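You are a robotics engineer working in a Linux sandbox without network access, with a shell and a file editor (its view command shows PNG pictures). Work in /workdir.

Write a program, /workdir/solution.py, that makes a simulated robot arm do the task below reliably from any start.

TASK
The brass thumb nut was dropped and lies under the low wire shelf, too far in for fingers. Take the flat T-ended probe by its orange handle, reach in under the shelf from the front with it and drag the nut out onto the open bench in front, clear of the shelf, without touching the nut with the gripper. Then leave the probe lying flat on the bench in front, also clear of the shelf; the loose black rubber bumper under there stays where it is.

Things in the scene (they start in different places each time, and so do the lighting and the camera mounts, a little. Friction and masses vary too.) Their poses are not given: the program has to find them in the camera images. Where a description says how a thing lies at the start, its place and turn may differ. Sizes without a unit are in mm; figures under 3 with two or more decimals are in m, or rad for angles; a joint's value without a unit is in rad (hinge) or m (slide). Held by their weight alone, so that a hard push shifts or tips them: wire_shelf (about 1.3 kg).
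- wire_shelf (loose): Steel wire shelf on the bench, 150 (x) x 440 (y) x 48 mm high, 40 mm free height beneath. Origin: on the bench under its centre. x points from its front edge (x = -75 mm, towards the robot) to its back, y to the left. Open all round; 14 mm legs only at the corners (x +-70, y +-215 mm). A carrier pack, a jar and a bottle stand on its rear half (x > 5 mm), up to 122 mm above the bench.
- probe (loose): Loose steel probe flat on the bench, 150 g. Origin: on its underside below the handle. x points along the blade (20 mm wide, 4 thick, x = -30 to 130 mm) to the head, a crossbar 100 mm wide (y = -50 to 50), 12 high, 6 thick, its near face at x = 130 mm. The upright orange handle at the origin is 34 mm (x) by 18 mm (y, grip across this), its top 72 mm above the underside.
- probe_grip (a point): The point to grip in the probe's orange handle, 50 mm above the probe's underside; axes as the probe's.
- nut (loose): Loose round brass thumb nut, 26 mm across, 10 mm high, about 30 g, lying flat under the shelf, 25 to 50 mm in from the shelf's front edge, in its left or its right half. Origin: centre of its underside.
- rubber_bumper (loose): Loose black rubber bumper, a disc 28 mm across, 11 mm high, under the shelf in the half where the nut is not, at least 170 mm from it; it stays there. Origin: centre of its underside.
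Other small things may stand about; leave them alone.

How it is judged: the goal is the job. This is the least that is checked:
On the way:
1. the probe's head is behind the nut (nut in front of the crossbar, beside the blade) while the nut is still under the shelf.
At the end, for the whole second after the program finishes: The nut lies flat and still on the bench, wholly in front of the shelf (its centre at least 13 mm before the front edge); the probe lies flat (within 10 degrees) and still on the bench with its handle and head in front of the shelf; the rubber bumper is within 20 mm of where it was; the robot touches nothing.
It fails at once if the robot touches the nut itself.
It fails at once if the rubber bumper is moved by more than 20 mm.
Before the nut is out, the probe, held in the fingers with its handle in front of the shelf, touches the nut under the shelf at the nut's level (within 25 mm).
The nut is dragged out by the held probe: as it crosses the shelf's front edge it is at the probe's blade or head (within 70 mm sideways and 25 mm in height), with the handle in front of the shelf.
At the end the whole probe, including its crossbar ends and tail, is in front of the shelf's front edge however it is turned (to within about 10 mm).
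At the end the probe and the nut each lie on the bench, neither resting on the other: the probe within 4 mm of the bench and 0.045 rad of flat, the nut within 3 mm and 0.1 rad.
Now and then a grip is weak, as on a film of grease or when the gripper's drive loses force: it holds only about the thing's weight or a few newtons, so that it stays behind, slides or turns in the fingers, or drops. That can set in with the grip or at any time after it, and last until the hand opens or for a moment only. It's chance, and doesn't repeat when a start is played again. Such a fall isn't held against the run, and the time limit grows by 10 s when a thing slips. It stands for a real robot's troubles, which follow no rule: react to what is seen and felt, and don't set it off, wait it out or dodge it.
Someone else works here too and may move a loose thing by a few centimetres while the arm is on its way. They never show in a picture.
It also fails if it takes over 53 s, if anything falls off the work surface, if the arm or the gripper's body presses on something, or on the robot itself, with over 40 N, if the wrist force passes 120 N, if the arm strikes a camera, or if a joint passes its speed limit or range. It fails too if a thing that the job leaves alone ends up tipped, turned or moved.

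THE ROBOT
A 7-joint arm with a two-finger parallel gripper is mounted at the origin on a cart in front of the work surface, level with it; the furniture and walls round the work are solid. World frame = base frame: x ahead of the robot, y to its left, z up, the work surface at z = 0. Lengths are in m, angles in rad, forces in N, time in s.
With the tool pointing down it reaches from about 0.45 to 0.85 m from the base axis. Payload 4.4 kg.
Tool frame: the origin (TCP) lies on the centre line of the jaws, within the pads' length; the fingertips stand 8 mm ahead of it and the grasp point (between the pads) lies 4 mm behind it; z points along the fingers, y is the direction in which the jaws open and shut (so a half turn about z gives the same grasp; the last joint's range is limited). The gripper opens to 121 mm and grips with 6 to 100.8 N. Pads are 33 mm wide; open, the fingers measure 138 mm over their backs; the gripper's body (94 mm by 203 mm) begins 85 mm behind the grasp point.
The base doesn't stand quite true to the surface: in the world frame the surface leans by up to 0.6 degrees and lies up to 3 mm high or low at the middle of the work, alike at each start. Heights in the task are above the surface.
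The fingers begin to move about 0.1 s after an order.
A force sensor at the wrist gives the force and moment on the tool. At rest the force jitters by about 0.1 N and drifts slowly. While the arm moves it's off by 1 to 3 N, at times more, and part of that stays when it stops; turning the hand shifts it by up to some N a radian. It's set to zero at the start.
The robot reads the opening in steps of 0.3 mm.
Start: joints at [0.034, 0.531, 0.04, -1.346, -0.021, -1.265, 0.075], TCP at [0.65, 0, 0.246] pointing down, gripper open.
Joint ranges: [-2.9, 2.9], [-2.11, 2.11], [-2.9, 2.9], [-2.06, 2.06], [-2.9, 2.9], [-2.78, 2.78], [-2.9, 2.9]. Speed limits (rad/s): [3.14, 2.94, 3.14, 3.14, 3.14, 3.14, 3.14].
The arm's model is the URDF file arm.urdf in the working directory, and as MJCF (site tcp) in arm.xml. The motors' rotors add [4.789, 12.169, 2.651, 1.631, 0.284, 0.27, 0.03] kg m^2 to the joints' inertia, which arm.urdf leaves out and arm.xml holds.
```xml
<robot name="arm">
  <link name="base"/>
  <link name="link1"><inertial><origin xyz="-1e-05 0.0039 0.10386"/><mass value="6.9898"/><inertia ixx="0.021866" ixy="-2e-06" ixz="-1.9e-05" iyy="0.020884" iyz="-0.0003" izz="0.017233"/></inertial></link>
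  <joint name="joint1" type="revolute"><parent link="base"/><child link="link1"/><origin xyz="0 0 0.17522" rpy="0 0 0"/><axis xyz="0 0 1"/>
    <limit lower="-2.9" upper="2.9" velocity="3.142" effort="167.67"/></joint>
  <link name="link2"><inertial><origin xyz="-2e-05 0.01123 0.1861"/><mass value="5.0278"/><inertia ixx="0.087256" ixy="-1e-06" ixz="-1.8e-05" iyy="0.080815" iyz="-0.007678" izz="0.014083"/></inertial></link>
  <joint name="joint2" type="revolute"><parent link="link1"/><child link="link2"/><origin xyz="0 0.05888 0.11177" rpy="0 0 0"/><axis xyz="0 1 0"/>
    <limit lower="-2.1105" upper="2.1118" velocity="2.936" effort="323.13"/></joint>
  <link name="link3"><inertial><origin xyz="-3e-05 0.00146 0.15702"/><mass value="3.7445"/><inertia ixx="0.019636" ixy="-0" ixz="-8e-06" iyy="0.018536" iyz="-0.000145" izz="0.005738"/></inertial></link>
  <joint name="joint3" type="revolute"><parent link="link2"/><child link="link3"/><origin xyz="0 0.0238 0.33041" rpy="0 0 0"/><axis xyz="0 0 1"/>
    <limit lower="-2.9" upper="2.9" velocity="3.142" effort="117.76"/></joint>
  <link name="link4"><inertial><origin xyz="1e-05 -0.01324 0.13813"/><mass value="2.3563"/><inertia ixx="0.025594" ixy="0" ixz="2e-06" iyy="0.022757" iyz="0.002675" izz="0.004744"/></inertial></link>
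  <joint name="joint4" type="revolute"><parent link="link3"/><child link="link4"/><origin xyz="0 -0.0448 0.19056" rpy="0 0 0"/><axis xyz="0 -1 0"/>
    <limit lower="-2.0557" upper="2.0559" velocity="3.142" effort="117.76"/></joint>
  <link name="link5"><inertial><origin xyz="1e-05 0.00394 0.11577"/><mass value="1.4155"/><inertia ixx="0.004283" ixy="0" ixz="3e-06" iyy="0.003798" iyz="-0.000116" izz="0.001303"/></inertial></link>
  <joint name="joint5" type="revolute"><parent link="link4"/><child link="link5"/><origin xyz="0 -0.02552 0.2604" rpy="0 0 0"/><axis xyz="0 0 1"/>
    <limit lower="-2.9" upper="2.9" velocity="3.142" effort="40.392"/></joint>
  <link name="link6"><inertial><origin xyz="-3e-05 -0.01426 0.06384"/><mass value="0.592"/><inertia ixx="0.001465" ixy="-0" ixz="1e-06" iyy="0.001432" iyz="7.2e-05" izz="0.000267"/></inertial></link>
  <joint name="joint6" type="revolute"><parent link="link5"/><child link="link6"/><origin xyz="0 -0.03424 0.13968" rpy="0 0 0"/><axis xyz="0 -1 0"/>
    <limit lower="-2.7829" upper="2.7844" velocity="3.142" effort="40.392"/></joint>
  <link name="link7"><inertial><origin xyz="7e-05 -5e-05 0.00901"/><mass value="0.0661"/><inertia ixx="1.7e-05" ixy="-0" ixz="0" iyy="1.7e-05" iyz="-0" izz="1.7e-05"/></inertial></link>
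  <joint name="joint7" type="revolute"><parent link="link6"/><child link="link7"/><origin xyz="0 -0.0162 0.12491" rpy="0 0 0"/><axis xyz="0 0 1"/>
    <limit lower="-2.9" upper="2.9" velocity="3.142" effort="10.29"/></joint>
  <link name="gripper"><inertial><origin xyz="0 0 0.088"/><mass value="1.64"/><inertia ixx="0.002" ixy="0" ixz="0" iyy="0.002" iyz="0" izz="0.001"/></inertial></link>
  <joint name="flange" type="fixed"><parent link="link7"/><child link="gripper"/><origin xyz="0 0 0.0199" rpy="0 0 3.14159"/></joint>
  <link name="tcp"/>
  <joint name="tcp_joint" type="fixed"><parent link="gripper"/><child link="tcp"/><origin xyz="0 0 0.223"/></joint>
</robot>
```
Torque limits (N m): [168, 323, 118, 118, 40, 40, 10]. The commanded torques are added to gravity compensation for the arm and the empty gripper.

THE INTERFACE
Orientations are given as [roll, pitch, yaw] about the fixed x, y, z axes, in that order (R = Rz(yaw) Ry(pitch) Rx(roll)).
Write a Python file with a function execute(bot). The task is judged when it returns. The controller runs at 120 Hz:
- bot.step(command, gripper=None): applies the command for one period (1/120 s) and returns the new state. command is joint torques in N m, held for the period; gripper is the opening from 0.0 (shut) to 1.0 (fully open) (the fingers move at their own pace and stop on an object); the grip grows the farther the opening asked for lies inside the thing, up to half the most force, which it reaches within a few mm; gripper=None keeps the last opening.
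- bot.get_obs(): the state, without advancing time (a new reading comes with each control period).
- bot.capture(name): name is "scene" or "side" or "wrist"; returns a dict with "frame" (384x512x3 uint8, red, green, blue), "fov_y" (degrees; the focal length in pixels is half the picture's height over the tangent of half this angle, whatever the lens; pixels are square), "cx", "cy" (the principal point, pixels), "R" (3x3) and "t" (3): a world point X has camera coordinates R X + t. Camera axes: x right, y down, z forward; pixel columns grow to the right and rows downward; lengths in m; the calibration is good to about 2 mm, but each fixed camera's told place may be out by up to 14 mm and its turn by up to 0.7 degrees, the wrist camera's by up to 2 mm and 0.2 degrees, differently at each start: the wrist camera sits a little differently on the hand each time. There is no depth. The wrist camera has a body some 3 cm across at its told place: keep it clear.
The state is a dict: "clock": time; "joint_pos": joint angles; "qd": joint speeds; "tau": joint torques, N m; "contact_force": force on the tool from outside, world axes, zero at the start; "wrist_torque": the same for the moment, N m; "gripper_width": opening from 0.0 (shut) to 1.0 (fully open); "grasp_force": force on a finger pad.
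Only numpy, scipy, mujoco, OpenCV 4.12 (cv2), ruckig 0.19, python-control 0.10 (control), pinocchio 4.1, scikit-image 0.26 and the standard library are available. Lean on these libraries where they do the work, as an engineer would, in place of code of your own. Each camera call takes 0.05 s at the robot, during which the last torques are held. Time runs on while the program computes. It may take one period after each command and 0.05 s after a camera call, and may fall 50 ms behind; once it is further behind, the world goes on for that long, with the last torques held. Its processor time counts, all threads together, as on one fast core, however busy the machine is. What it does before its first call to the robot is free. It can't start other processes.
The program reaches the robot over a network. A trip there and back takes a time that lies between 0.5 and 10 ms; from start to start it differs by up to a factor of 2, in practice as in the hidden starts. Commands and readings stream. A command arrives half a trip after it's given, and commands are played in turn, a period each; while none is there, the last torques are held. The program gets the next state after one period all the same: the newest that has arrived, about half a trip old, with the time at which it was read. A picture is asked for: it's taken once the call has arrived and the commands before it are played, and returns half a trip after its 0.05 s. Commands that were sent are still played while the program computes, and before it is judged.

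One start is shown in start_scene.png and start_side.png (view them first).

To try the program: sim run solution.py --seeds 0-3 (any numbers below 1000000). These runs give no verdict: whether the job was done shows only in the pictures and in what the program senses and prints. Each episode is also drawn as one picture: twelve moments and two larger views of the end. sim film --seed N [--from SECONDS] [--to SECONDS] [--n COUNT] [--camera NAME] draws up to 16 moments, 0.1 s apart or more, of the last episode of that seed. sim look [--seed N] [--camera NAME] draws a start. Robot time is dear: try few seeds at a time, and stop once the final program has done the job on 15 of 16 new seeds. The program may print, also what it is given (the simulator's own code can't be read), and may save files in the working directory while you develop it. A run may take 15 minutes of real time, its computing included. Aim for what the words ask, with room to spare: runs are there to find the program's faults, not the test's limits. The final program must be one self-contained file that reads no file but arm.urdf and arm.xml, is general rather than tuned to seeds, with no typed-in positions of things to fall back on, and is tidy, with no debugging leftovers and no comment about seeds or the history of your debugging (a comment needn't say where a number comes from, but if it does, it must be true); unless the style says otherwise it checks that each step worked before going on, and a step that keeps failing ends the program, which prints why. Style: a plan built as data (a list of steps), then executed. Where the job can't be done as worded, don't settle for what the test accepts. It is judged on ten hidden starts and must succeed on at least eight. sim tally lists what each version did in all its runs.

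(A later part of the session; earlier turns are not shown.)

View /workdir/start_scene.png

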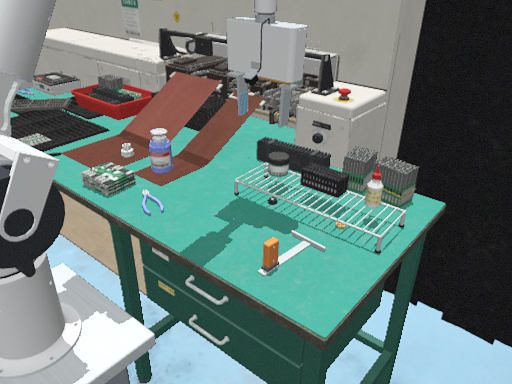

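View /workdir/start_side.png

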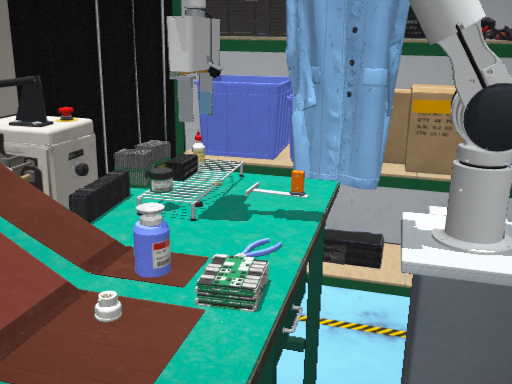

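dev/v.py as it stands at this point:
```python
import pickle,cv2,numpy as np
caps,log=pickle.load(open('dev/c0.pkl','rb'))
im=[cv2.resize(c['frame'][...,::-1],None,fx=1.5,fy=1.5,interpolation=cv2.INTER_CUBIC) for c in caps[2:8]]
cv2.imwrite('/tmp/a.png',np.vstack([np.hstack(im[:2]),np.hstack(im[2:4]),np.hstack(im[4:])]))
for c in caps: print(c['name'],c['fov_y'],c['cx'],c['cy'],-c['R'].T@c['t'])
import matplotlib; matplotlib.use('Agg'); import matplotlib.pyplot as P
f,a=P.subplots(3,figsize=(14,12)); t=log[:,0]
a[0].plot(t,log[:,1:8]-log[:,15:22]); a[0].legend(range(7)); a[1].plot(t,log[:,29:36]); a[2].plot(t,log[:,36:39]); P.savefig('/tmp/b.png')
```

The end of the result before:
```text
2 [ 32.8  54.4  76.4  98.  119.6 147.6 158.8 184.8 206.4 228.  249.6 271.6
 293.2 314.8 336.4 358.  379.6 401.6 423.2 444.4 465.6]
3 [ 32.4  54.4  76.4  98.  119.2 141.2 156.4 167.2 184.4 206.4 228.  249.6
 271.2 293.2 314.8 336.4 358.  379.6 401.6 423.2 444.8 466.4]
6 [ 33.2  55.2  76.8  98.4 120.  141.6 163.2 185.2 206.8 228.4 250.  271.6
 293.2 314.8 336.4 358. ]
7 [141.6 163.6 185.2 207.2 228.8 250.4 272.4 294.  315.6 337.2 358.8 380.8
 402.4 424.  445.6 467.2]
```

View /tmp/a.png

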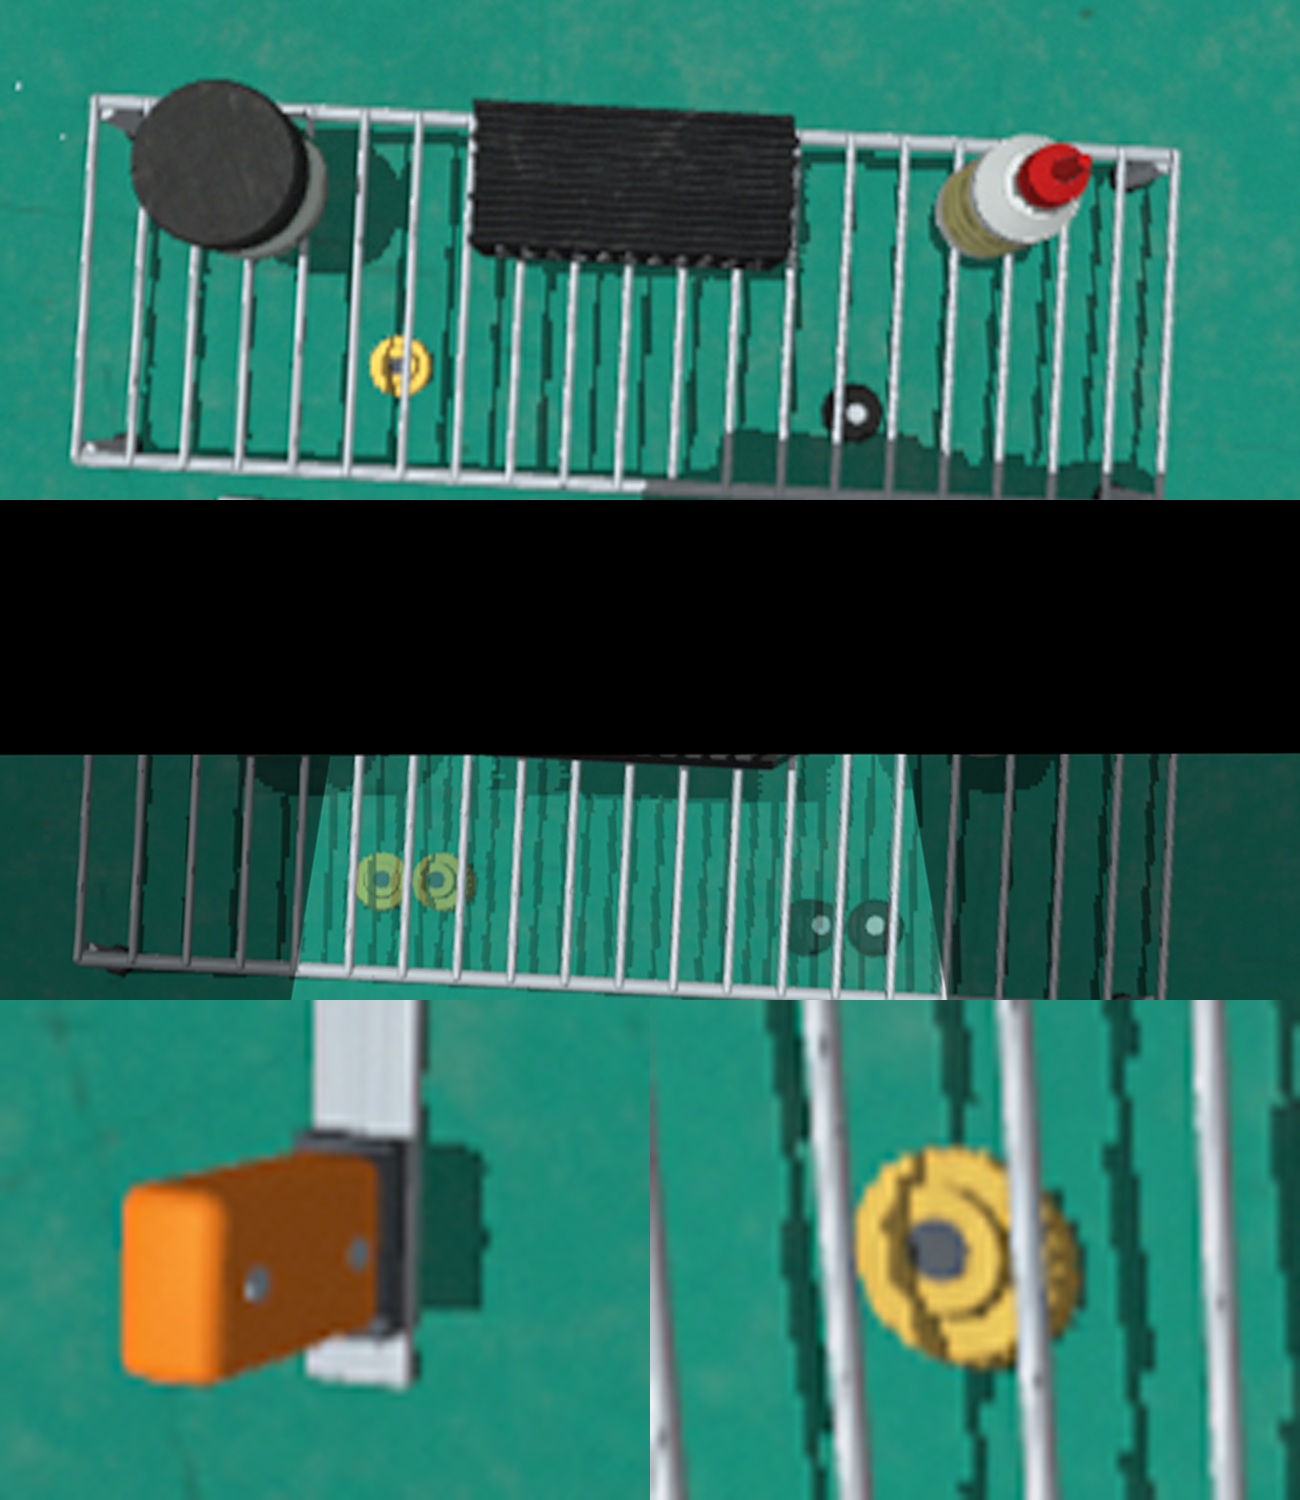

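```bash
cd /workdir && cat > solution.py <<'E'
"""Drag the brass nut out from under the wire shelf with the T-ended probe.

The wrist camera surveys the bench, a route is chosen that keeps the probe away
from everything else, and a list of steps is built from it and run. If a step's
check fails, the probe is put down and the job is planned afresh from a new survey.

A planar pose is (x, y, yaw); a probe pose is that of the probe's origin.
"""
import itertools
from dataclasses import dataclass
from typing import Callable, NamedTuple

import cv2
import mujoco
import numpy as np
from scipy.interpolate import CubicSpline
from scipy.optimize import minimize
from scipy.spatial.transform import Rotation

cv2.setNumThreads(1)

# The things, each in its own frame.
SHELF_FRONT, SHELF_SIDE = -0.075, 0.220
RAIL_X, WIRE_Y, WIRE_COUNT, WIRE_Z = 0.072, 0.217, 21, 0.045
LEGS, LEG_RADIUS = np.array(list(itertools.product((-0.07, 0.07), (-0.215, 0.215)))), 0.007
TAIL, HEAD_NEAR, HEAD_FAR = -0.030, 0.130, 0.136
BLADE_HALF, HEAD_HALF, HANDLE_WIDTH, HANDLE_TOP = 0.010, 0.050, 0.018, 0.072
GRIP_POINT = np.array([0.0, 0.0, 0.050])
NUT_RADIUS, NUT_HEIGHT = 0.013, 0.010

# The robot.
DT = 1 / 120
JAW_SPAN, TCP_BEYOND_GRASP = 0.121, 0.004
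JOINT_FRICTION = np.array([2.6, 3.4, 1.7, 1.45, 0.42, 0.52, 0.14])
JOINT_MARGIN = 0.04
SURVEY_POINTS = {"bench": (0.46, -0.08, 0.36), "shelf": (0.60, -0.08, 0.37)}

# The way of working.
PASS_HEIGHT = 0.017     # probe above the bench: clears both the nut and the shelf
DRAG_HEIGHT = 0.002
HOOK_ASIDE = 0.029      # nut's centre from the blade's centre line while dragged
PASS_ASIDE = 0.072      # the same on the way in, with the crossbar's end passing the nut
HOOK_BEHIND = 0.012     # gap between nut and crossbar before the pull
CARRY_GAP = 0.014       # probe in front of the shelf while carried along it
REST_GAP = 0.022        # probe in front of the shelf at the end
EASE_OFF = 0.004        # the crossbar leaves the nut by this much before it is put down
DONE_GAP = 0.010        # least gap from the shelf at which a thing counts as clear
NARROW_JAWS = 0.050
ATTEMPTS = 5


class StepFailed(Exception):
    """A step's check found that it did not work."""


# ---------------------------------------------------------------- geometry

def heading(yaw):
    """Rows: the forward and the left unit vector."""
    c, s = np.cos(yaw), np.sin(yaw)
    return np.array([[c, s], [-s, c]])


def to_world(pose, points):
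    out = np.array(points, float)
    out[..., :2] = out[..., :2] @ heading(pose[2]) + pose[:2]
    return out


def to_local(pose, points):
    return (np.asarray(points)[..., :2] - pose[:2]) @ heading(pose[2]).T


def shifted(pose, ahead=0.0, left=0.0):
    return np.append(to_world(pose, (ahead, left)), pose[2])


def lattice(*axes):
    return np.array(list(itertools.product(*map(np.atleast_1d, axes))), float)


def gap_to_shelf(shelf, points):
    """How far the nearest of the points lies in front of the shelf's front edge."""
    return SHELF_FRONT - np.max(to_local(shelf, points)[..., 0])


PROBE_OUTLINE = np.vstack([
    lattice(np.linspace(TAIL, HEAD_NEAR, 21), (-BLADE_HALF, 0, BLADE_HALF)),
    lattice((HEAD_NEAR, HEAD_FAR), np.linspace(-HEAD_HALF, HEAD_HALF, 15))])
FINGER_OUTLINE = lattice(0.026, (-NARROW_JAWS / 2 - 0.012, NARROW_JAWS / 2 + 0.012))


def probe_gap(shelf, probe):
    return gap_to_shelf(shelf, to_world(probe, PROBE_OUTLINE))


def hand_pose(probe, pitch, height=0.0, back=0.0):
    """TCP position and rotation that hold the probe `height` up, or stand `back` from that grip.

    A positive pitch leans the wrist outwards, which lets the fingers come nearer the base.
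    """
    rotation = Rotation.from_euler("xyz", (np.pi, pitch, probe[2])).as_matrix()
    grip = to_world(probe, GRIP_POINT) + (0, 0, height)
    return grip + rotation[:, 2] * (TCP_BEYOND_GRASP - back), rotation


class Grid:
    """A square raster on the bench: rows along x, columns along y."""

    def __init__(self, low, high, cell):
        self.low, self.cell = np.array(low, float), cell
        self.shape = tuple(np.round((np.array(high) - self.low) / cell).astype(int))

    def point(self, index):
        return self.low + np.asarray(index) * self.cell

    def points(self):
        return self.point(np.stack(np.indices(self.shape), -1))

    def read(self, raster, points):
        index = np.round((points - self.low) / self.cell).astype(int)
        index = np.clip(index, 0, np.array(self.shape) - 1)
        return raster[index[..., 0], index[..., 1]]


WORKSPACE = Grid((0.28, -0.60), (0.95, 0.45), 0.002)


# ---------------------------------------------------------------- the arm

class Arm:
    """Computed-torque control along straight tool paths, with a force guard."""

    BANDWIDTH, DAMPING, INTEGRAL = 21.0, 0.85, 4.0
    IK_JOINTS = [0, 1, 3, 4, 5, 6]

    def __init__(self, bot):
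        self.model = mujoco.MjModel.from_xml_path("arm.xml")
        self.model.opt.gravity[:] = 0
        self.data = mujoco.MjData(self.model)
        self.bot = bot
        self.state = bot.get_obs()
        self.q_ref = np.array(self.state["joint_pos"])
        self.error_sum = np.zeros(7)
        self.force = np.zeros(3)
        self.jaws = JAW_SPAN

    @property
    def opening(self):
        return self.state["gripper_width"] * JAW_SPAN

    def tcp(self, q=None):
        self.data.qpos[:] = self.state["joint_pos"] if q is None else q
        mujoco.mj_kinematics(self.model, self.data)
        mujoco.mj_comPos(self.model, self.data)
        return self.data.site_xpos[0].copy(), self.data.site_xmat[0].reshape(3, 3).copy()

    def solve(self, position, rotation, q):
        """Joint angles near q for a tool pose, joint 3 kept still; None if out of reach."""
        q, jacobian = q.copy(), np.zeros((6, 7))
        for _ in range(30):
            p, r = self.tcp(q)
            error = np.append(position - p, cv2.Rodrigues(rotation @ r.T)[0])
            if np.abs(error).max() < 2e-5:
                inside = np.abs(q) < self.model.jnt_range[:, 1] - JOINT_MARGIN
                return q if inside.all() else None
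            mujoco.mj_jacSite(self.model, self.data, jacobian[:3], jacobian[3:], 0)
            step = np.linalg.solve(jacobian[:, self.IK_JOINTS], error)
            q[self.IK_JOINTS] += step * min(1.0, 0.4 / np.abs(step).max())
        return None

    def send(self, torque):
        self.state = self.bot.step(torque, self.jaws / JAW_SPAN)
        self.force += 0.15 * (self.state["contact_force"] - self.force)

    def track(self, q, speed=np.zeros(7), acceleration=np.zeros(7)):
        self.q_ref = q
        error = q - self.state["joint_pos"]
        self.error_sum = np.clip(self.error_sum + error * DT, -0.003, 0.003)
        wanted = (acceleration + self.BANDWIDTH ** 2 * (error + self.INTEGRAL * self.error_sum)
                  + 2 * self.DAMPING * self.BANDWIDTH * (speed - self.state["qd"]))
        self.tcp()
        self.data.qvel[:], self.data.qacc[:] = speed, wanted
        torque = np.zeros(7)
        mujoco.mj_comVel(self.model, self.data)
        mujoco.mj_rne(self.model, self.data, 1, torque)
        self.send(torque + self.model.dof_armature * wanted + JOINT_FRICTION * np.tanh(speed / 0.006))

    def hold(self, seconds):
        for _ in range(round(seconds / DT)):
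            self.track(self.q_ref)

    def rest(self):
        """Stand on gravity compensation and joint friction, so that a pause moves nothing."""
        self.error_sum[:] = 0
        self.send(np.zeros(7))

    def move(self, position, rotation, speed, force_limit):
        """Go straight to a tool pose. Returns False if stopped short by a force."""
        start, start_rotation = self.tcp(self.q_ref)
        turn = Rotation.from_matrix(rotation @ start_rotation.T).as_rotvec()
        shares, knots = np.linspace(0, 1, 7), [self.q_ref]
        for share in shares[1:]:
            knots.append(self.solve(start + share * (position - start),
                                    cv2.Rodrigues(share * turn)[0] @ start_rotation, knots[-1]))
            if knots[-1] is None:
                raise StepFailed("the way leads out of the arm's reach")
        path = CubicSpline(shares, knots)
        length = max(np.linalg.norm(position - start), 0.15 * np.linalg.norm(turn))
        duration = max(0.3, 1.875 * length / speed, 2.0 * np.sqrt(length),
                       1.2 * np.abs(path(shares, 1)).max())
        t = np.linspace(0, 1, int(duration / DT) + 1)[1:, None]
        share = (10 * t ** 3 - 15 * t ** 4 + 6 * t ** 5)[:, 0]
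        rate = 30 * (t - t ** 2) ** 2 / duration
        surge = 60 * (t - 3 * t ** 2 + 2 * t ** 3) / duration ** 2
        samples = zip(path(share), path(share, 1) * rate,
                      path(share, 2) * rate ** 2 + path(share, 1) * surge)
        unloaded = self.force.copy()
        for sample in samples:
            self.track(*sample)
            if np.linalg.norm(self.force - unloaded) > force_limit:
                self.q_ref = np.array(self.state["joint_pos"])
                self.error_sum[:] = 0
                self.hold(0.1)
                return False
        return True

    def go(self, pose, speed, force_limit=12.0):
        if not self.move(*pose, speed, force_limit):
            raise StepFailed("something is in the way")

    def set_jaws(self, opening):
        """Order an opening and wait until the fingers have come to rest."""
        self.jaws = opening
        self.hold(0.2)
        for _ in range(40):
            before = self.opening
            self.hold(0.06)
            if abs(self.opening - before) < 0.0005:
                break

    def look(self, camera="wrist"):
        self.hold(0.1)
        self.rest()
        view = View(self.bot.capture(camera))
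        if camera == "wrist":
            view.hide_hand(*self.tcp(), self.opening)
        return view


# ---------------------------------------------------------------- vision

def ramp(value, low, high):
    return np.clip((value - low) / (high - low), 0, 1)


class View:
    """A calibrated picture, as soft masks made from colour ratios, which shadows leave alone."""

    def __init__(self, shot):
        red, green, blue = cv2.split(cv2.GaussianBlur(shot["frame"].astype(np.float32), (0, 0), 0.6) + 3)
        focal = red.shape[0] / 2 / np.tan(np.radians(shot["fov_y"]) / 2)
        lens = np.array([[focal, 0, shot["cx"]], [0, focal, shot["cy"]], [0, 0, 1]])
        self.projection = lens @ np.column_stack([shot["R"], shot["t"]])
        redness, warmth = red / green, red / blue
        sample = redness[::4, ::4]
        mat = float(np.median(sample[sample < 0.7]))
        self.not_mat = ramp(redness, mat + 0.15, 0.9)
        self.orange = ramp(redness, 1.25, 1.55) * ramp(warmth, 2.0, 3.0)
        self.brass = ramp(warmth, 1.3, 1.7) * ramp(redness, 0.8, 0.95) * (1 - ramp(redness, 1.4, 1.55))
        self.black = self.not_mat * (green < 0.35 * np.median(green[::4, ::4][sample < 0.7]))
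        self.seen = np.ones_like(red)

    def project(self, points):
        image = points @ self.projection[:, :3].T + self.projection[:, 3]
        return (image[:, :2] / image[:, 2:]).astype(np.float32)

    def on_plane(self, z):
        """Homography from (x, y) at the height z to pixels."""
        p = self.projection
        return np.column_stack([p[:, 0], p[:, 1], p[:, 2] * z + p[:, 3]])

    def locate(self, pixel, z):
        point = np.linalg.solve(self.on_plane(z), (*pixel, 1))
        return point[:2] / point[2]

    def silhouette(self, corners):
        mask = np.zeros_like(self.seen)
        return cv2.fillConvexPoly(mask, cv2.convexHull(np.int32(self.project(corners).round())), 1)

    def hide_hand(self, position, rotation, opening):
        body = lattice((-0.1, 0.031), (-0.3, 0.3), (-0.114, -0.13))
        fingers = [lattice((-0.02, 0.02), side * (opening / 2 + np.array([-0.003, 0.014])), (0.011, -0.12))
                   for side in (-1, 1)]
        for part in (body, *fingers):
            self.seen *= 1 - self.silhouette(part @ rotation.T + position)

    def signed(self, mask):
        """+1 in the mask, -1 outside it and 0 where the hand hides the scene."""
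        return (2 * mask - 1) * self.seen

    def read(self, image, points):
        return cv2.remap(image, self.project(points)[None], None, cv2.INTER_LINEAR)[0]

    def from_above(self, image, grid, z):
        to_bench = np.array([[0, grid.cell, grid.low[0]], [grid.cell, 0, grid.low[1]], [0, 0, 1]])
        return cv2.warpPerspective(image, self.on_plane(z) @ to_bench, grid.shape[::-1],
                                   flags=cv2.INTER_LINEAR | cv2.WARP_INVERSE_MAP)


class Pattern:
    """Points of a thing that should fall inside a mask, and points that should fall outside."""

    def __init__(self, inside, outside):
        self.points = np.vstack([inside, outside])
        self.weights = np.repeat([0.5 / len(inside), -0.5 / len(outside)], [len(inside), len(outside)])

    def score(self, view, image, pose):
        return float(view.read(image, to_world(pose, self.points)) @ self.weights)


def shelf_pattern():
    wires, along = np.linspace(-WIRE_Y, WIRE_Y, WIRE_COUNT), np.linspace(-0.064, 0.064, 17)
    across, half_pitch = np.linspace(-WIRE_Y, WIRE_Y, 121), (wires[1] - wires[0]) / 2
    gaps = np.append(wires - half_pitch, wires[-1] + half_pitch)
    beyond = wires[[0, -1]] + (-2 * half_pitch, 2 * half_pitch)
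    return Pattern(
        np.vstack([lattice(along, wires, WIRE_Z), lattice((-RAIL_X, RAIL_X), across, WIRE_Z)]),
        np.vstack([lattice(along, np.append(gaps, beyond), WIRE_Z),
                   lattice((-RAIL_X - 0.008, RAIL_X + 0.008), across, WIRE_Z)]))


def steel_pattern():
    blade, bar = np.linspace(0.028, 0.120, 20), np.linspace(-0.048, 0.048, 25)
    return Pattern(
        np.vstack([lattice(blade, (-0.008, 0.008), 0.004), lattice((0.131, 0.135), bar, 0.010),
                   lattice(TAIL + 0.002, (-0.006, 0, 0.006), 0.004)]),
        np.vstack([lattice(blade, (-0.013, 0.013), 0.004), lattice(0.139, bar, 0.010),
                   lattice(0.126, bar[np.abs(bar) > 0.014], 0.006),
                   lattice(TAIL - 0.003, (-0.006, 0, 0.006), 0.004)]))


SHELF_PATTERN, STEEL_PATTERN = shelf_pattern(), steel_pattern()
HANDLE_POINTS = lattice((-0.015, 0, 0.015), (-0.007, 0.007), (0.022, 0.045, HANDLE_TOP - 0.002))


def refine(score, pose, step=(0.002, 0.002, 0.015)):
    simplex = np.vstack([pose, pose + np.diag(step)])
    best = minimize(lambda p: -score(p), pose, method="Nelder-Mead",
                    options={"initial_simplex": simplex, "xatol": 2e-4, "fatol": 1e-3})
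    return best.x, -best.fun


def fit_shelf(view, yaws):
    """The pose at which the wire pattern best matches the picture, and the score of the match."""
    image = view.signed(view.not_mat)
    top = view.from_above(image, WORKSPACE, WIRE_Z)
    matches = []
    for yaw in yaws:
        cells = np.round(to_world((0, 0, yaw), SHELF_PATTERN.points)[:, :2] / WORKSPACE.cell).astype(int)
        corner = cells.min(0)
        template = np.zeros(np.ptp(cells, axis=0) + 1, np.float32)
        np.add.at(template, tuple((cells - corner).T), SHELF_PATTERN.weights)
        _, score, _, (column, row) = cv2.minMaxLoc(cv2.matchTemplate(top, template, cv2.TM_CCORR))
        matches.append((score, *WORKSPACE.point((row, column) - corner), yaw))
    return refine(lambda pose: SHELF_PATTERN.score(view, image, pose), np.array(max(matches)[1:]))


def find_shelf(view):
    pose, score = fit_shelf(view, np.arange(-0.3, 0.31, 0.02))
    if score < 0.35:
        raise StepFailed("the shelf is not to be seen")
    return pose


def find_probe(views):
    """The probe's pose: its place from the orange handle, its turn from the steel."""
    handles = []
    for view in views:
        count, _, stats, centres = cv2.connectedComponentsWithStats(np.uint8(view.orange * view.seen > 0.5))
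        handles += [(stats[i, cv2.CC_STAT_AREA], view.locate(centres[i], 0.05)) for i in range(1, count)]
    handles = sorted((h for h in handles if h[0] > 40), key=lambda h: -h[0])[:3]
    layers = [(view, view.signed(view.not_mat), view.signed(view.orange)) for view in views]

    def score(pose):
        return np.mean([STEEL_PATTERN.score(view, steel, pose)
                        + 0.5 * view.read(orange, to_world(pose, HANDLE_POINTS)).mean()
                        for view, steel, orange in layers])

    best_pose, best_score = None, 0.0
    for _, place in handles:
        yaw = max(np.arange(-np.pi, np.pi, 0.04), key=lambda turn: score((*place, turn)))
        nearby = np.arange(-0.012, 0.013, 0.004)
        guesses = lattice(place[0] + nearby, place[1] + nearby, yaw + np.arange(-0.12, 0.13, 0.04))
        pose, value = refine(score, max(guesses, key=score))
        if value > best_score:
            best_pose, best_score = pose, value
        if best_score > 0.7:
            break
    if best_score < 0.5:
        raise StepFailed("the probe is not to be seen lying flat")
    return best_pose


def find_nut(view, shelf, near, radius):
    """The centre of the brass disc within `radius` of a point, or None."""
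    grid = Grid(near - radius - 0.02, near + radius + 0.02, 0.001)
    distance = np.hypot(*(np.indices((37, 37)) - 18)) * grid.cell
    disc = np.float32(distance < NUT_RADIUS)
    rim = np.float32((distance > NUT_RADIUS + 0.001) & (distance < NUT_RADIUS + 0.005))
    brass = view.from_above(view.brass * view.seen, grid, 0.8 * NUT_HEIGHT)
    mat = view.from_above((1 - view.not_mat) * view.seen, grid, 0.8 * NUT_HEIGHT)
    match = cv2.filter2D(brass, -1, (disc - 2 * rim) / disc.sum()) - cv2.filter2D(mat, -1, disc / disc.sum())
    local = to_local(shelf, grid.points())
    match[(local[..., 0] > 0.02) | (np.abs(local[..., 1]) > SHELF_SIDE + 0.03)] = 0
    _, score, _, (column, row) = cv2.minMaxLoc(match)
    return grid.point((row, column)) if score > 0.25 else None


def map_clearance(views, shelf, probe):
    """Rasters of the distance to what must be left alone, and of the distance to the bench's edge."""
    clutter, mat = np.zeros(WORKSPACE.shape, bool), np.zeros(WORKSPACE.shape, bool)
    points = WORKSPACE.points()
    depth, aside = np.moveaxis(to_local(shelf, points), -1, 0)
    probe_parts = (lattice((TAIL - 0.006, HEAD_FAR), (-0.016, 0.016), (0, 0.004)),
                   lattice((0.123, 0.143), (-0.057, 0.057), (0, 0.012)),
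                   lattice((-0.025, 0.025), (-0.016, 0.016), (0, HANDLE_TOP + 0.003)))
    for view in views:
        seen = view.seen * (1 - view.brass)
        for part in probe_parts:
            seen = seen * (1 - view.silhouette(to_world(probe, part)))
        on_shelf = view.silhouette(to_world(shelf, lattice((-0.082, 0.082), (-0.228, 0.228), (0, 0.05))))
        clutter |= view.from_above(view.not_mat * seen * (1 - on_shelf), WORKSPACE, 0.005) > 0.6
        clutter |= (view.from_above(view.black * seen * on_shelf, WORKSPACE, 0.005) > 0.6) & (depth < -0.01)
        mat |= view.from_above((1 - view.not_mat) * view.seen, WORKSPACE, 0.0) > 0.8
    _, labels, stats, _ = cv2.connectedComponentsWithStats(np.uint8(mat))
    largest = np.uint8(labels == 1 + np.argmax(stats[1:, cv2.CC_STAT_AREA]))
    bench = cv2.fillConvexPoly(np.zeros_like(largest), cv2.convexHull(cv2.findNonZero(largest)), 1)
    to_edge = cv2.distanceTransform(bench, cv2.DIST_L2, 5) * WORKSPACE.cell
    clutter &= (to_edge > 0.008) & ((depth < -0.01) | (np.abs(aside) > SHELF_SIDE + 0.06))
    _, labels, stats, _ = cv2.connectedComponentsWithStats(np.uint8(clutter))
    clutter &= stats[labels, cv2.CC_STAT_AREA] > 12
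    for leg in to_world(shelf, LEGS):
        clutter |= np.linalg.norm(points - leg, axis=-1) < LEG_RADIUS
    return cv2.distanceTransform(np.uint8(~clutter), cv2.DIST_L2, 5) * WORKSPACE.cell, to_edge


def handle_in_picture(view):
    """Column, row, width and height in pixels of the handle between the fingers."""
    moments = cv2.moments(view.orange * ramp(view.orange, 0.2, 0.5))
    area = max(moments["m00"], 1.0)
    return np.array([moments["m10"] / area, moments["m01"] / area,
                     np.sqrt(12 * moments["mu20"] / area), np.sqrt(12 * moments["mu02"] / area)])


# ---------------------------------------------------------------- choosing a route

@dataclass
class Layout:
    """Where things are, as last seen."""
    shelf: np.ndarray
    probe: np.ndarray
    nut: np.ndarray
    to_clutter: np.ndarray
    to_edge: np.ndarray

    def gaps(self):
        """How far the nut and the probe lie in front of the shelf."""
        return gap_to_shelf(self.shelf, self.nut) - NUT_RADIUS, probe_gap(self.shelf, self.probe)

    def job_done(self):
        apart = np.linalg.norm(to_world(self.probe, PROBE_OUTLINE) - self.nut, axis=1).min()
        return min(self.gaps()) > DONE_GAP and apart > NUT_RADIUS - 0.004


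def withdrawn(shelf, probe, gap):
    """The probe pose drawn back along its blade until it lies at least `gap` before the shelf."""
    lacking = max(0.0, gap - probe_gap(shelf, probe))
    return shifted(probe, -lacking / max(np.cos(probe[2] - shelf[2]), 0.5))


def candidate_routes(layout, may_go_round):
    """Routes as named probe poses, each with a cost for being a less preferred way."""
    shelf, start = layout.shelf, layout.probe
    slants = np.append(np.arange(-0.5, 0.51, 0.1), start[2] - shelf[2])
    for slant, side in itertools.product(slants[np.abs(slants) < 0.6], (-1, 1)):
        at_nut = np.append(layout.nut, shelf[2] + slant)
        touching = shifted(at_nut, NUT_RADIUS - HEAD_NEAR, -side * HOOK_ASIDE)
        hook = shifted(touching, HOOK_BEHIND)
        if gap_to_shelf(shelf, to_world(hook, FINGER_OUTLINE)) < 0.004:
            continue
        out = withdrawn(shelf, shifted(touching, -EASE_OFF), REST_GAP + EASE_OFF)
        ending = {"hook": hook, "out": out, "rest": shifted(out, EASE_OFF)}
        if np.linalg.norm(hook[:2] - start[:2]) < 0.11 and probe_gap(shelf, start) < 0:
            yield {"start": start, **ending}, abs(hook[2] - start[2])
        if may_go_round:
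            for aside, cost in ((PASS_ASIDE, 0.0), (HOOK_ASIDE, 0.6)):
                deep = shifted(hook, 0, -side * (aside - HOOK_ASIDE))
                yield {"start": start, "back": withdrawn(shelf, start, CARRY_GAP),
                       "front": withdrawn(shelf, deep, CARRY_GAP), "deep": deep, **ending}, cost + abs(slant)


def poses_along(route, count):
    stops = np.array(list(route.values()))
    return np.vstack([np.linspace(a, b, count + 1)[1:] for a, b in zip(stops, stops[1:])])


def route_cost(layout, route):
    """Length, plus penalties for coming near clutter or the bench's edge; infinite on a collision."""
    swept = np.array([to_world(pose, PROBE_OUTLINE) for pose in poses_along(route, 12)])
    clearance = WORKSPACE.read(layout.to_clutter, swept).min(axis=1)
    on_bench = WORKSPACE.read(layout.to_edge, to_world(route["rest"], ((TAIL, 0), (0, 0))))
    if clearance.min() < 0.003 or on_bench[1] < 0.005:
        return np.inf
    crowding = 1 - ramp(clearance, 0, 0.03)
    length = np.linalg.norm(np.diff(list(route.values()), axis=0)[:, :2], axis=1).sum()
    return length + 2 * crowding.max() ** 2 + 4 * np.mean(crowding ** 2) + 0.5 * (1 - ramp(on_bench[0], 0, 0.01))


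def within_reach(arm, route, pitch, spare):
    """Whether the arm could follow the route even if it lay `spare` nearer the base."""
    q = arm.q_ref
    for pose in (route["start"], *poses_along(route, 4)):
        q = arm.solve(*hand_pose(pose - (spare, 0, 0), pitch), q)
        if q is None:
            return False
    return True


def choose_route(arm, layout, held_pitch=None):
    """The best route, and the least pitch of the hand that keeps it within reach.

    With the probe already held under the shelf, only direct routes at that pitch count.
    """
    free = held_pitch is None
    pitches, spare = (np.arange(0, 0.46, 0.05), 0.012) if free else ([held_pitch], 0.0)
    rated = [(cost + route_cost(layout, route), route) for route, cost in candidate_routes(layout, free)]
    for cost, route in sorted(rated, key=lambda entry: entry[0])[:12]:
        for pitch in pitches if np.isfinite(cost) else ():
            if within_reach(arm, route, pitch, spare):
                return route, pitch
    raise StepFailed("there is no free route for the probe within reach")


# ---------------------------------------------------------------- the steps

class Job:
    """The actions that plans are made of. Each checks its result and raises StepFailed."""

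    def __init__(self, bot):
        self.arm = Arm(bot)
        self.views = {}
        self.layout = self.route = self.pitch = None
        self.shelf_in_scene = None      # the shelf's pose as the fixed camera had it at the survey
        self.held_handle = None         # the handle in the wrist picture while it is gripped
        self.level = 0.0                # the bench's height here, above that where the probe was taken

    def view_from(self, name):
        self.arm.go((np.array(SURVEY_POINTS[name]), np.diag([1.0, -1.0, -1.0])), 0.6, 20.0)
        self.views[name] = self.arm.look()

    def map_bench(self):
        views = list(self.views.values())
        shelf = find_shelf(self.views["shelf"])
        sightings = (find_nut(self.views[name], shelf, to_world(shelf, (-0.1, 0)), 0.26)
                     for name in ("shelf", "bench"))
        nut = next((place for place in sightings if place is not None), None)
        if nut is None:
            raise StepFailed("the nut is not to be seen")
        probe = find_probe(views)
        self.layout = Layout(shelf, probe, nut, *map_clearance(views, shelf, probe))

    def note_shelf(self):
        self.shelf_in_scene, _ = fit_shelf(self.arm.look("scene"), self.layout.shelf[2] + np.array([-0.02, 0, 0.02]))

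    def check_shelf(self):
        view, noted = self.arm.look("scene"), self.shelf_in_scene
        pose, score = fit_shelf(view, noted[2] + np.arange(-0.09, 0.1, 0.03))
        unmoved_score = SHELF_PATTERN.score(view, view.signed(view.not_mat), noted)
        if np.linalg.norm(pose[:2] - noted[:2]) > 0.008 and score > 1.3 * unmoved_score:
            raise StepFailed("the shelf has been moved")

    def aim(self):
        """Stand over the handle until a fresh picture agrees with where the hand is."""
        for _ in range(4):
            aimed = self.layout.probe
            self.arm.go(hand_pose(aimed, self.pitch, back=0.12), 0.6, 20.0)
            self.layout.probe = find_probe([self.arm.look()])
            if np.linalg.norm(self.layout.probe[:2] - aimed[:2]) < 0.012:
                return
        raise StepFailed("the probe does not keep still")

    def straddle_handle(self):
        """Bring the open fingers round the handle, following it if it is moved meanwhile."""
        for _ in range(3):
            self.aim()
            probe = self.layout.probe
            roomy = gap_to_shelf(self.layout.shelf, probe[:2]) > 0.09
            self.arm.jaws = 0.1 if roomy else NARROW_JAWS
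            self.arm.go(hand_pose(probe, self.pitch, back=0.05), 0.3)
            self.arm.go(hand_pose(probe, self.pitch), 0.15)
            view = self.arm.look()
            if view.read(view.orange, to_world(probe, HANDLE_POINTS[HANDLE_POINTS[:, 0] > 0])).mean() > 0.8:
                self.layout.probe = probe
                return
            self.arm.go(hand_pose(probe, self.pitch, back=0.12), 0.3, 20.0)
        raise StepFailed("the handle is not between the fingers")

    def grip(self):
        self.arm.set_jaws(0.0)
        self.level = 0.0
        self.held_handle = handle_in_picture(self.arm.look())
        self.check_jaws()

    def check_jaws(self):
        if abs(self.arm.opening - HANDLE_WIDTH) > 0.003:
            raise StepFailed("the fingers are not closed on the handle")

    def check_hold(self, view=None):
        self.check_jaws()
        change = handle_in_picture(view or self.arm.look()) - self.held_handle
        if np.abs(change).max() > 2.5:
            raise StepFailed("the probe has slipped in the fingers")

    def bring(self, stop, height, speed):
        target = self.layout.probe if stop == "here" else self.route[stop]
        self.arm.go(hand_pose(target, self.pitch, self.level + height), speed, 8.0)
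        self.layout.probe = target
        self.check_jaws()

    def sight_nut(self):
        """With the head past the nut, see where the nut is now and correct the route."""
        view = self.arm.look()
        self.check_hold(view)
        nut = find_nut(view, self.layout.shelf, self.layout.nut, 0.07)
        if nut is None:
            raise StepFailed("the nut is no longer where it was")
        self.layout.nut = nut
        self.route, _ = choose_route(self.arm, self.layout, self.pitch)

    def feel_for_bench(self):
        """Lower the probe until the bench bears it, and take that as the bench's level."""
        self.arm.hold(0.1)
        if self.arm.move(*hand_pose(self.layout.probe, self.pitch, self.level - 0.009), 0.03, 4.0):
            raise StepFailed("the bench was not felt under the probe")
        level = self.arm.tcp()[0][2] - hand_pose(self.layout.probe, self.pitch)[0][2]
        if level > self.level + 0.006:
            raise StepFailed("the probe came down on something")
        self.level = level

    def release(self):
        self.arm.set_jaws(NARROW_JAWS)
        self.held_handle = None
        if self.arm.opening < NARROW_JAWS - 0.01:
            raise StepFailed("the fingers did not open")

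    def rise(self):
        position, rotation = self.arm.tcp(self.arm.q_ref)
        if position[2] < 0.15:
            self.arm.go((position - 0.12 * rotation[:, 2], rotation), 0.4, 25.0)
        self.arm.jaws = JAW_SPAN

    def lower_if_held(self):
        """Lower the hand to the height of the grip, or until the probe meets something."""
        if self.held_handle is not None:
            position, rotation = self.arm.tcp(self.arm.q_ref)
            position[2] = hand_pose(self.layout.probe, self.pitch, self.level)[0][2]
            self.arm.move(position, rotation, 0.05, 8.0)
            self.release()


class Step(NamedTuple):
    name: str
    action: Callable
    arguments: tuple = ()


SURVEY = [
    Step("view the open bench", Job.view_from, ("bench",)),
    Step("view the shelf", Job.view_from, ("shelf",)),
    Step("find the things", Job.map_bench),
]

LET_GO = [
    Step("put the probe down", Job.lower_if_held),
    Step("raise the hand", Job.rise),
]


def build_plan(route):
    plan = [
        Step("note where the shelf stands", Job.note_shelf),
        Step("bring the fingers round the handle", Job.straddle_handle),
        Step("grip the handle", Job.grip),
        Step("lift the probe", Job.bring, ("here", PASS_HEIGHT, 0.08)),
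        Step("check the shelf", Job.check_shelf),
        Step("check the hold", Job.check_hold),
    ]
    if "deep" in route:
        if not np.allclose(route["back"], route["start"]):
            plan.append(Step("draw back from the shelf", Job.bring, ("back", PASS_HEIGHT, 0.15)))
        plan += [
            Step("carry the probe along the shelf", Job.bring, ("front", PASS_HEIGHT, 0.3)),
            Step("check the shelf", Job.check_shelf),
            Step("check the hold", Job.check_hold),
            Step("reach in past the nut", Job.bring, ("deep", PASS_HEIGHT, 0.14)),
            Step("sight the nut", Job.sight_nut),
        ]
    return plan + [
        Step("bring the head behind the nut", Job.bring, ("hook", PASS_HEIGHT, 0.12)),
        Step("sight the nut", Job.sight_nut),
        Step("lower the head", Job.bring, ("hook", 0.008, 0.06)),
        Step("feel for the bench", Job.feel_for_bench),
        Step("float above the bench", Job.bring, ("here", DRAG_HEIGHT, 0.05)),
        Step("drag the nut out", Job.bring, ("out", DRAG_HEIGHT, 0.11)),
        Step("ease off the nut", Job.bring, ("rest", DRAG_HEIGHT, 0.05)),
        Step("lay the probe down", Job.feel_for_bench),
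        Step("let go", Job.release),
        Step("raise the hand", Job.rise),
    ]


def run(job, plan):
    for step in plan:
        try:
            step.action(job, *step.arguments)
        except StepFailed as failure:
            raise StepFailed(f"{step.name}: {failure}") from None


def execute(bot):
    job = Job(bot)
    trouble = "the nut or the probe is not clear of the shelf"
    for attempt in range(ATTEMPTS + 1):
        try:
            run(job, LET_GO + SURVEY)
            if job.layout.job_done():
                nut_gap, gap = job.layout.gaps()
                print(f"Done: the nut lies {nut_gap * 1e3:.0f} mm and the probe {gap * 1e3:.0f} mm clear of the shelf.")
                return
            if attempt < ATTEMPTS:
                job.route, job.pitch = choose_route(job.arm, job.layout)
                run(job, build_plan(job.route))
        except StepFailed as failure:
            trouble = str(failure)
            print(f"At {job.arm.state['clock']:.1f} s, {trouble}.")
    print(f"Giving up after {ATTEMPTS} attempts; {trouble}.")
E
cat > dev/trace.py <<'E'
import numpy as np, pickle, os, time
S={'__name__':'sol'}
import sys,types
mod=types.ModuleType('sol'); sys.modules['sol']=mod; S=mod.__dict__
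exec(open('solution.py').read(),S)
np.set_printoptions(precision=4,suppress=True,linewidth=160)
caps=[];log=[];cur=['']
class B:
    def __init__(s,b): s.b=b
    def get_obs(s): return s.b.get_obs()
    def step(s,t,g=None):
        o=s.b.step(t,g); log.append(np.r_[o['clock'],o['joint_pos'],s.arm.q_ref,o['contact_force'],o['wrist_torque'],o['gripper_width'],o['grasp_force']]); return o
    def capture(s,n):
        c=s.b.capture(n); o=s.b.get_obs(); caps.append(dict(c,name=n,q=o['joint_pos'],w=o['gripper_width'],step=cur[0],clock=o['clock'])); return c
def wrap(n,f):
    g=S[n]
    def h(*a,**k):
        r=g(*a,**k); print('      ',n,f(r,*a)); return r
    S[n]=h
wrap('fit_shelf',lambda r,*a:r); wrap('find_probe',lambda r,*a:r); wrap('find_nut',lambda r,*a:r); wrap('handle_in_picture',lambda r,*a:r)
wrap('choose_route',lambda r,*a:(list(r[0]),r[0]['hook'],r[0]['rest'],r[1]))
marks=[]
def run(job,plan):
    job.arm.bot.arm=job.arm
    for st in plan:
        cur[0]=st.name; n=len(log); marks.append((job.arm.state['clock'],st.name)); f0=job.arm.force.copy()
        try: st.action(job,*st.arguments)
        except S['StepFailed'] as e: raise S['StepFailed'](f'{st.name}: {e}')
        finally:
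            if len(log)>n+8 and not st.name.startswith(('check','note','view')):
                L=np.array(log[n:]); F=np.array([np.convolve(L[:,15+i]-f0[i],np.ones(8)/8,'valid') for i in range(3)])
                print(f'{L[-1,0]:5.1f} {st.name}: F {np.linalg.norm(F,axis=0).max():.1f} grip {L[:,22].min():.0f}-{L[:,22].max():.0f} lvl {job.level*1e3:.1f}')
S['run']=run
def execute(bot):
    try: S['execute'](B(bot))
    finally:
        k=0
        while os.path.exists(f'dev/t{k}.pkl'): k+=1
        pickle.dump((caps,np.array(log),marks),open(f'dev/t{k}.pkl','wb')); print('saved',k)
E
cat > dev/off.py <<'E'
import sys,pickle,time; sys.path.insert(0,'.')
from solution import *
np.set_printoptions(precision=4,suppress=True)
class FB:
    def get_obs(s): return dict(joint_pos=np.array([0.034, 0.531, 0.04, -1.346, -0.021, -1.265, 0.075]))
arm=Arm(FB())
def mk(c):
    v=View(c)
    if c['name']=='wrist': v.hide_hand(*arm.tcp(c['q']),c.get('w',1)*JAW_SPAN)
    return v
if __name__=='__main__':
    caps,_=pickle.load(open('dev/c0.pkl','rb')); V=[mk(c) for c in caps]
    t=time.time(); sh,s=fit_shelf(V[3],np.arange(-.3,.31,.02)); print(sh,s,time.time()-t)
    for i in (0,8): t=time.time(); print(fit_shelf(V[i],sh[2]+np.arange(-.09,.1,.03)),time.time()-t)
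    for i in (2,3,4,5,6,7): t=time.time(); print(find_nut(V[i],sh,to_world(sh,(-.1,0)),.26),time.time()-t)
    for i in ([4],[5],[3,4],[6]):
        t=time.time(); p=find_probe([V[k] for k in i]); print(p,time.time()-t)
    t=time.time(); L=Layout(sh,p,find_nut(V[3],sh,to_world(sh,(-.1,0)),.26),*map_clearance(V[3:5],sh,p)); print(time.time()-t)
    t=time.time(); print(choose_route(arm,L),time.time()-t)
    a=np.hstack([caps[4]['frame'][...,::-1]*(.5+.5*V[4].seen[...,None]),np.dstack([V[4].black,V[4].brass,V[4].orange])*255])
    b=cv2.resize(np.dstack([L.to_clutter==0,L.to_clutter<.03,L.to_edge<.005])[::-1,::-1].astype(np.uint8)*255,(1024,653))
    cv2.imwrite('/tmp/a.png',np.vstack([a,b]))
E
python dev/off.py
```

View /tmp/a.png

```text
[ 0.6983 -0.0805 -0.0523] 0.8710995903052027 0.185319185256958
(array([ 0.7023, -0.0846, -0.0665]), np.float64(0.4580648273679317)) 0.04279971122741699
(array([ 0.7025, -0.0846, -0.0664]), np.float64(0.4509684994665259)) 0.04272866249084473
[0.6754 0.0177] 0.061300039291381836
[0.6744 0.0167] 0.050751686096191406
[0.6734 0.0157] 0.05233621597290039
[0.6734 0.0177] 0.04957008361816406
[0.6744 0.0167] 0.0502171516418457
[0.6734 0.0147] 0.054662466049194336
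[ 0.4767  0.0587 -0.1053] 0.041277408599853516
[ 0.4769  0.0609 -0.1135] 0.042365312576293945
[ 0.4773  0.0611 -0.1237] 0.07624149322509766
[ 0.5013  0.0551 -0.0778] 0.0410003662109375
0.10270118713378906
Traceback (most recent call last):
  File "/workdir/dev/off.py", line 19, in <module>
    t=time.time(); print(choose_route(arm,L),time.time()-t)
                         ~~~~~~~~~~~~^^^^^^^
  File "/workdir/solution.py", line 542, in choose_route
    raise StepFailed("there is no free route for the probe within reach")
solution.StepFailed: there is no free route for the probe within reach
```

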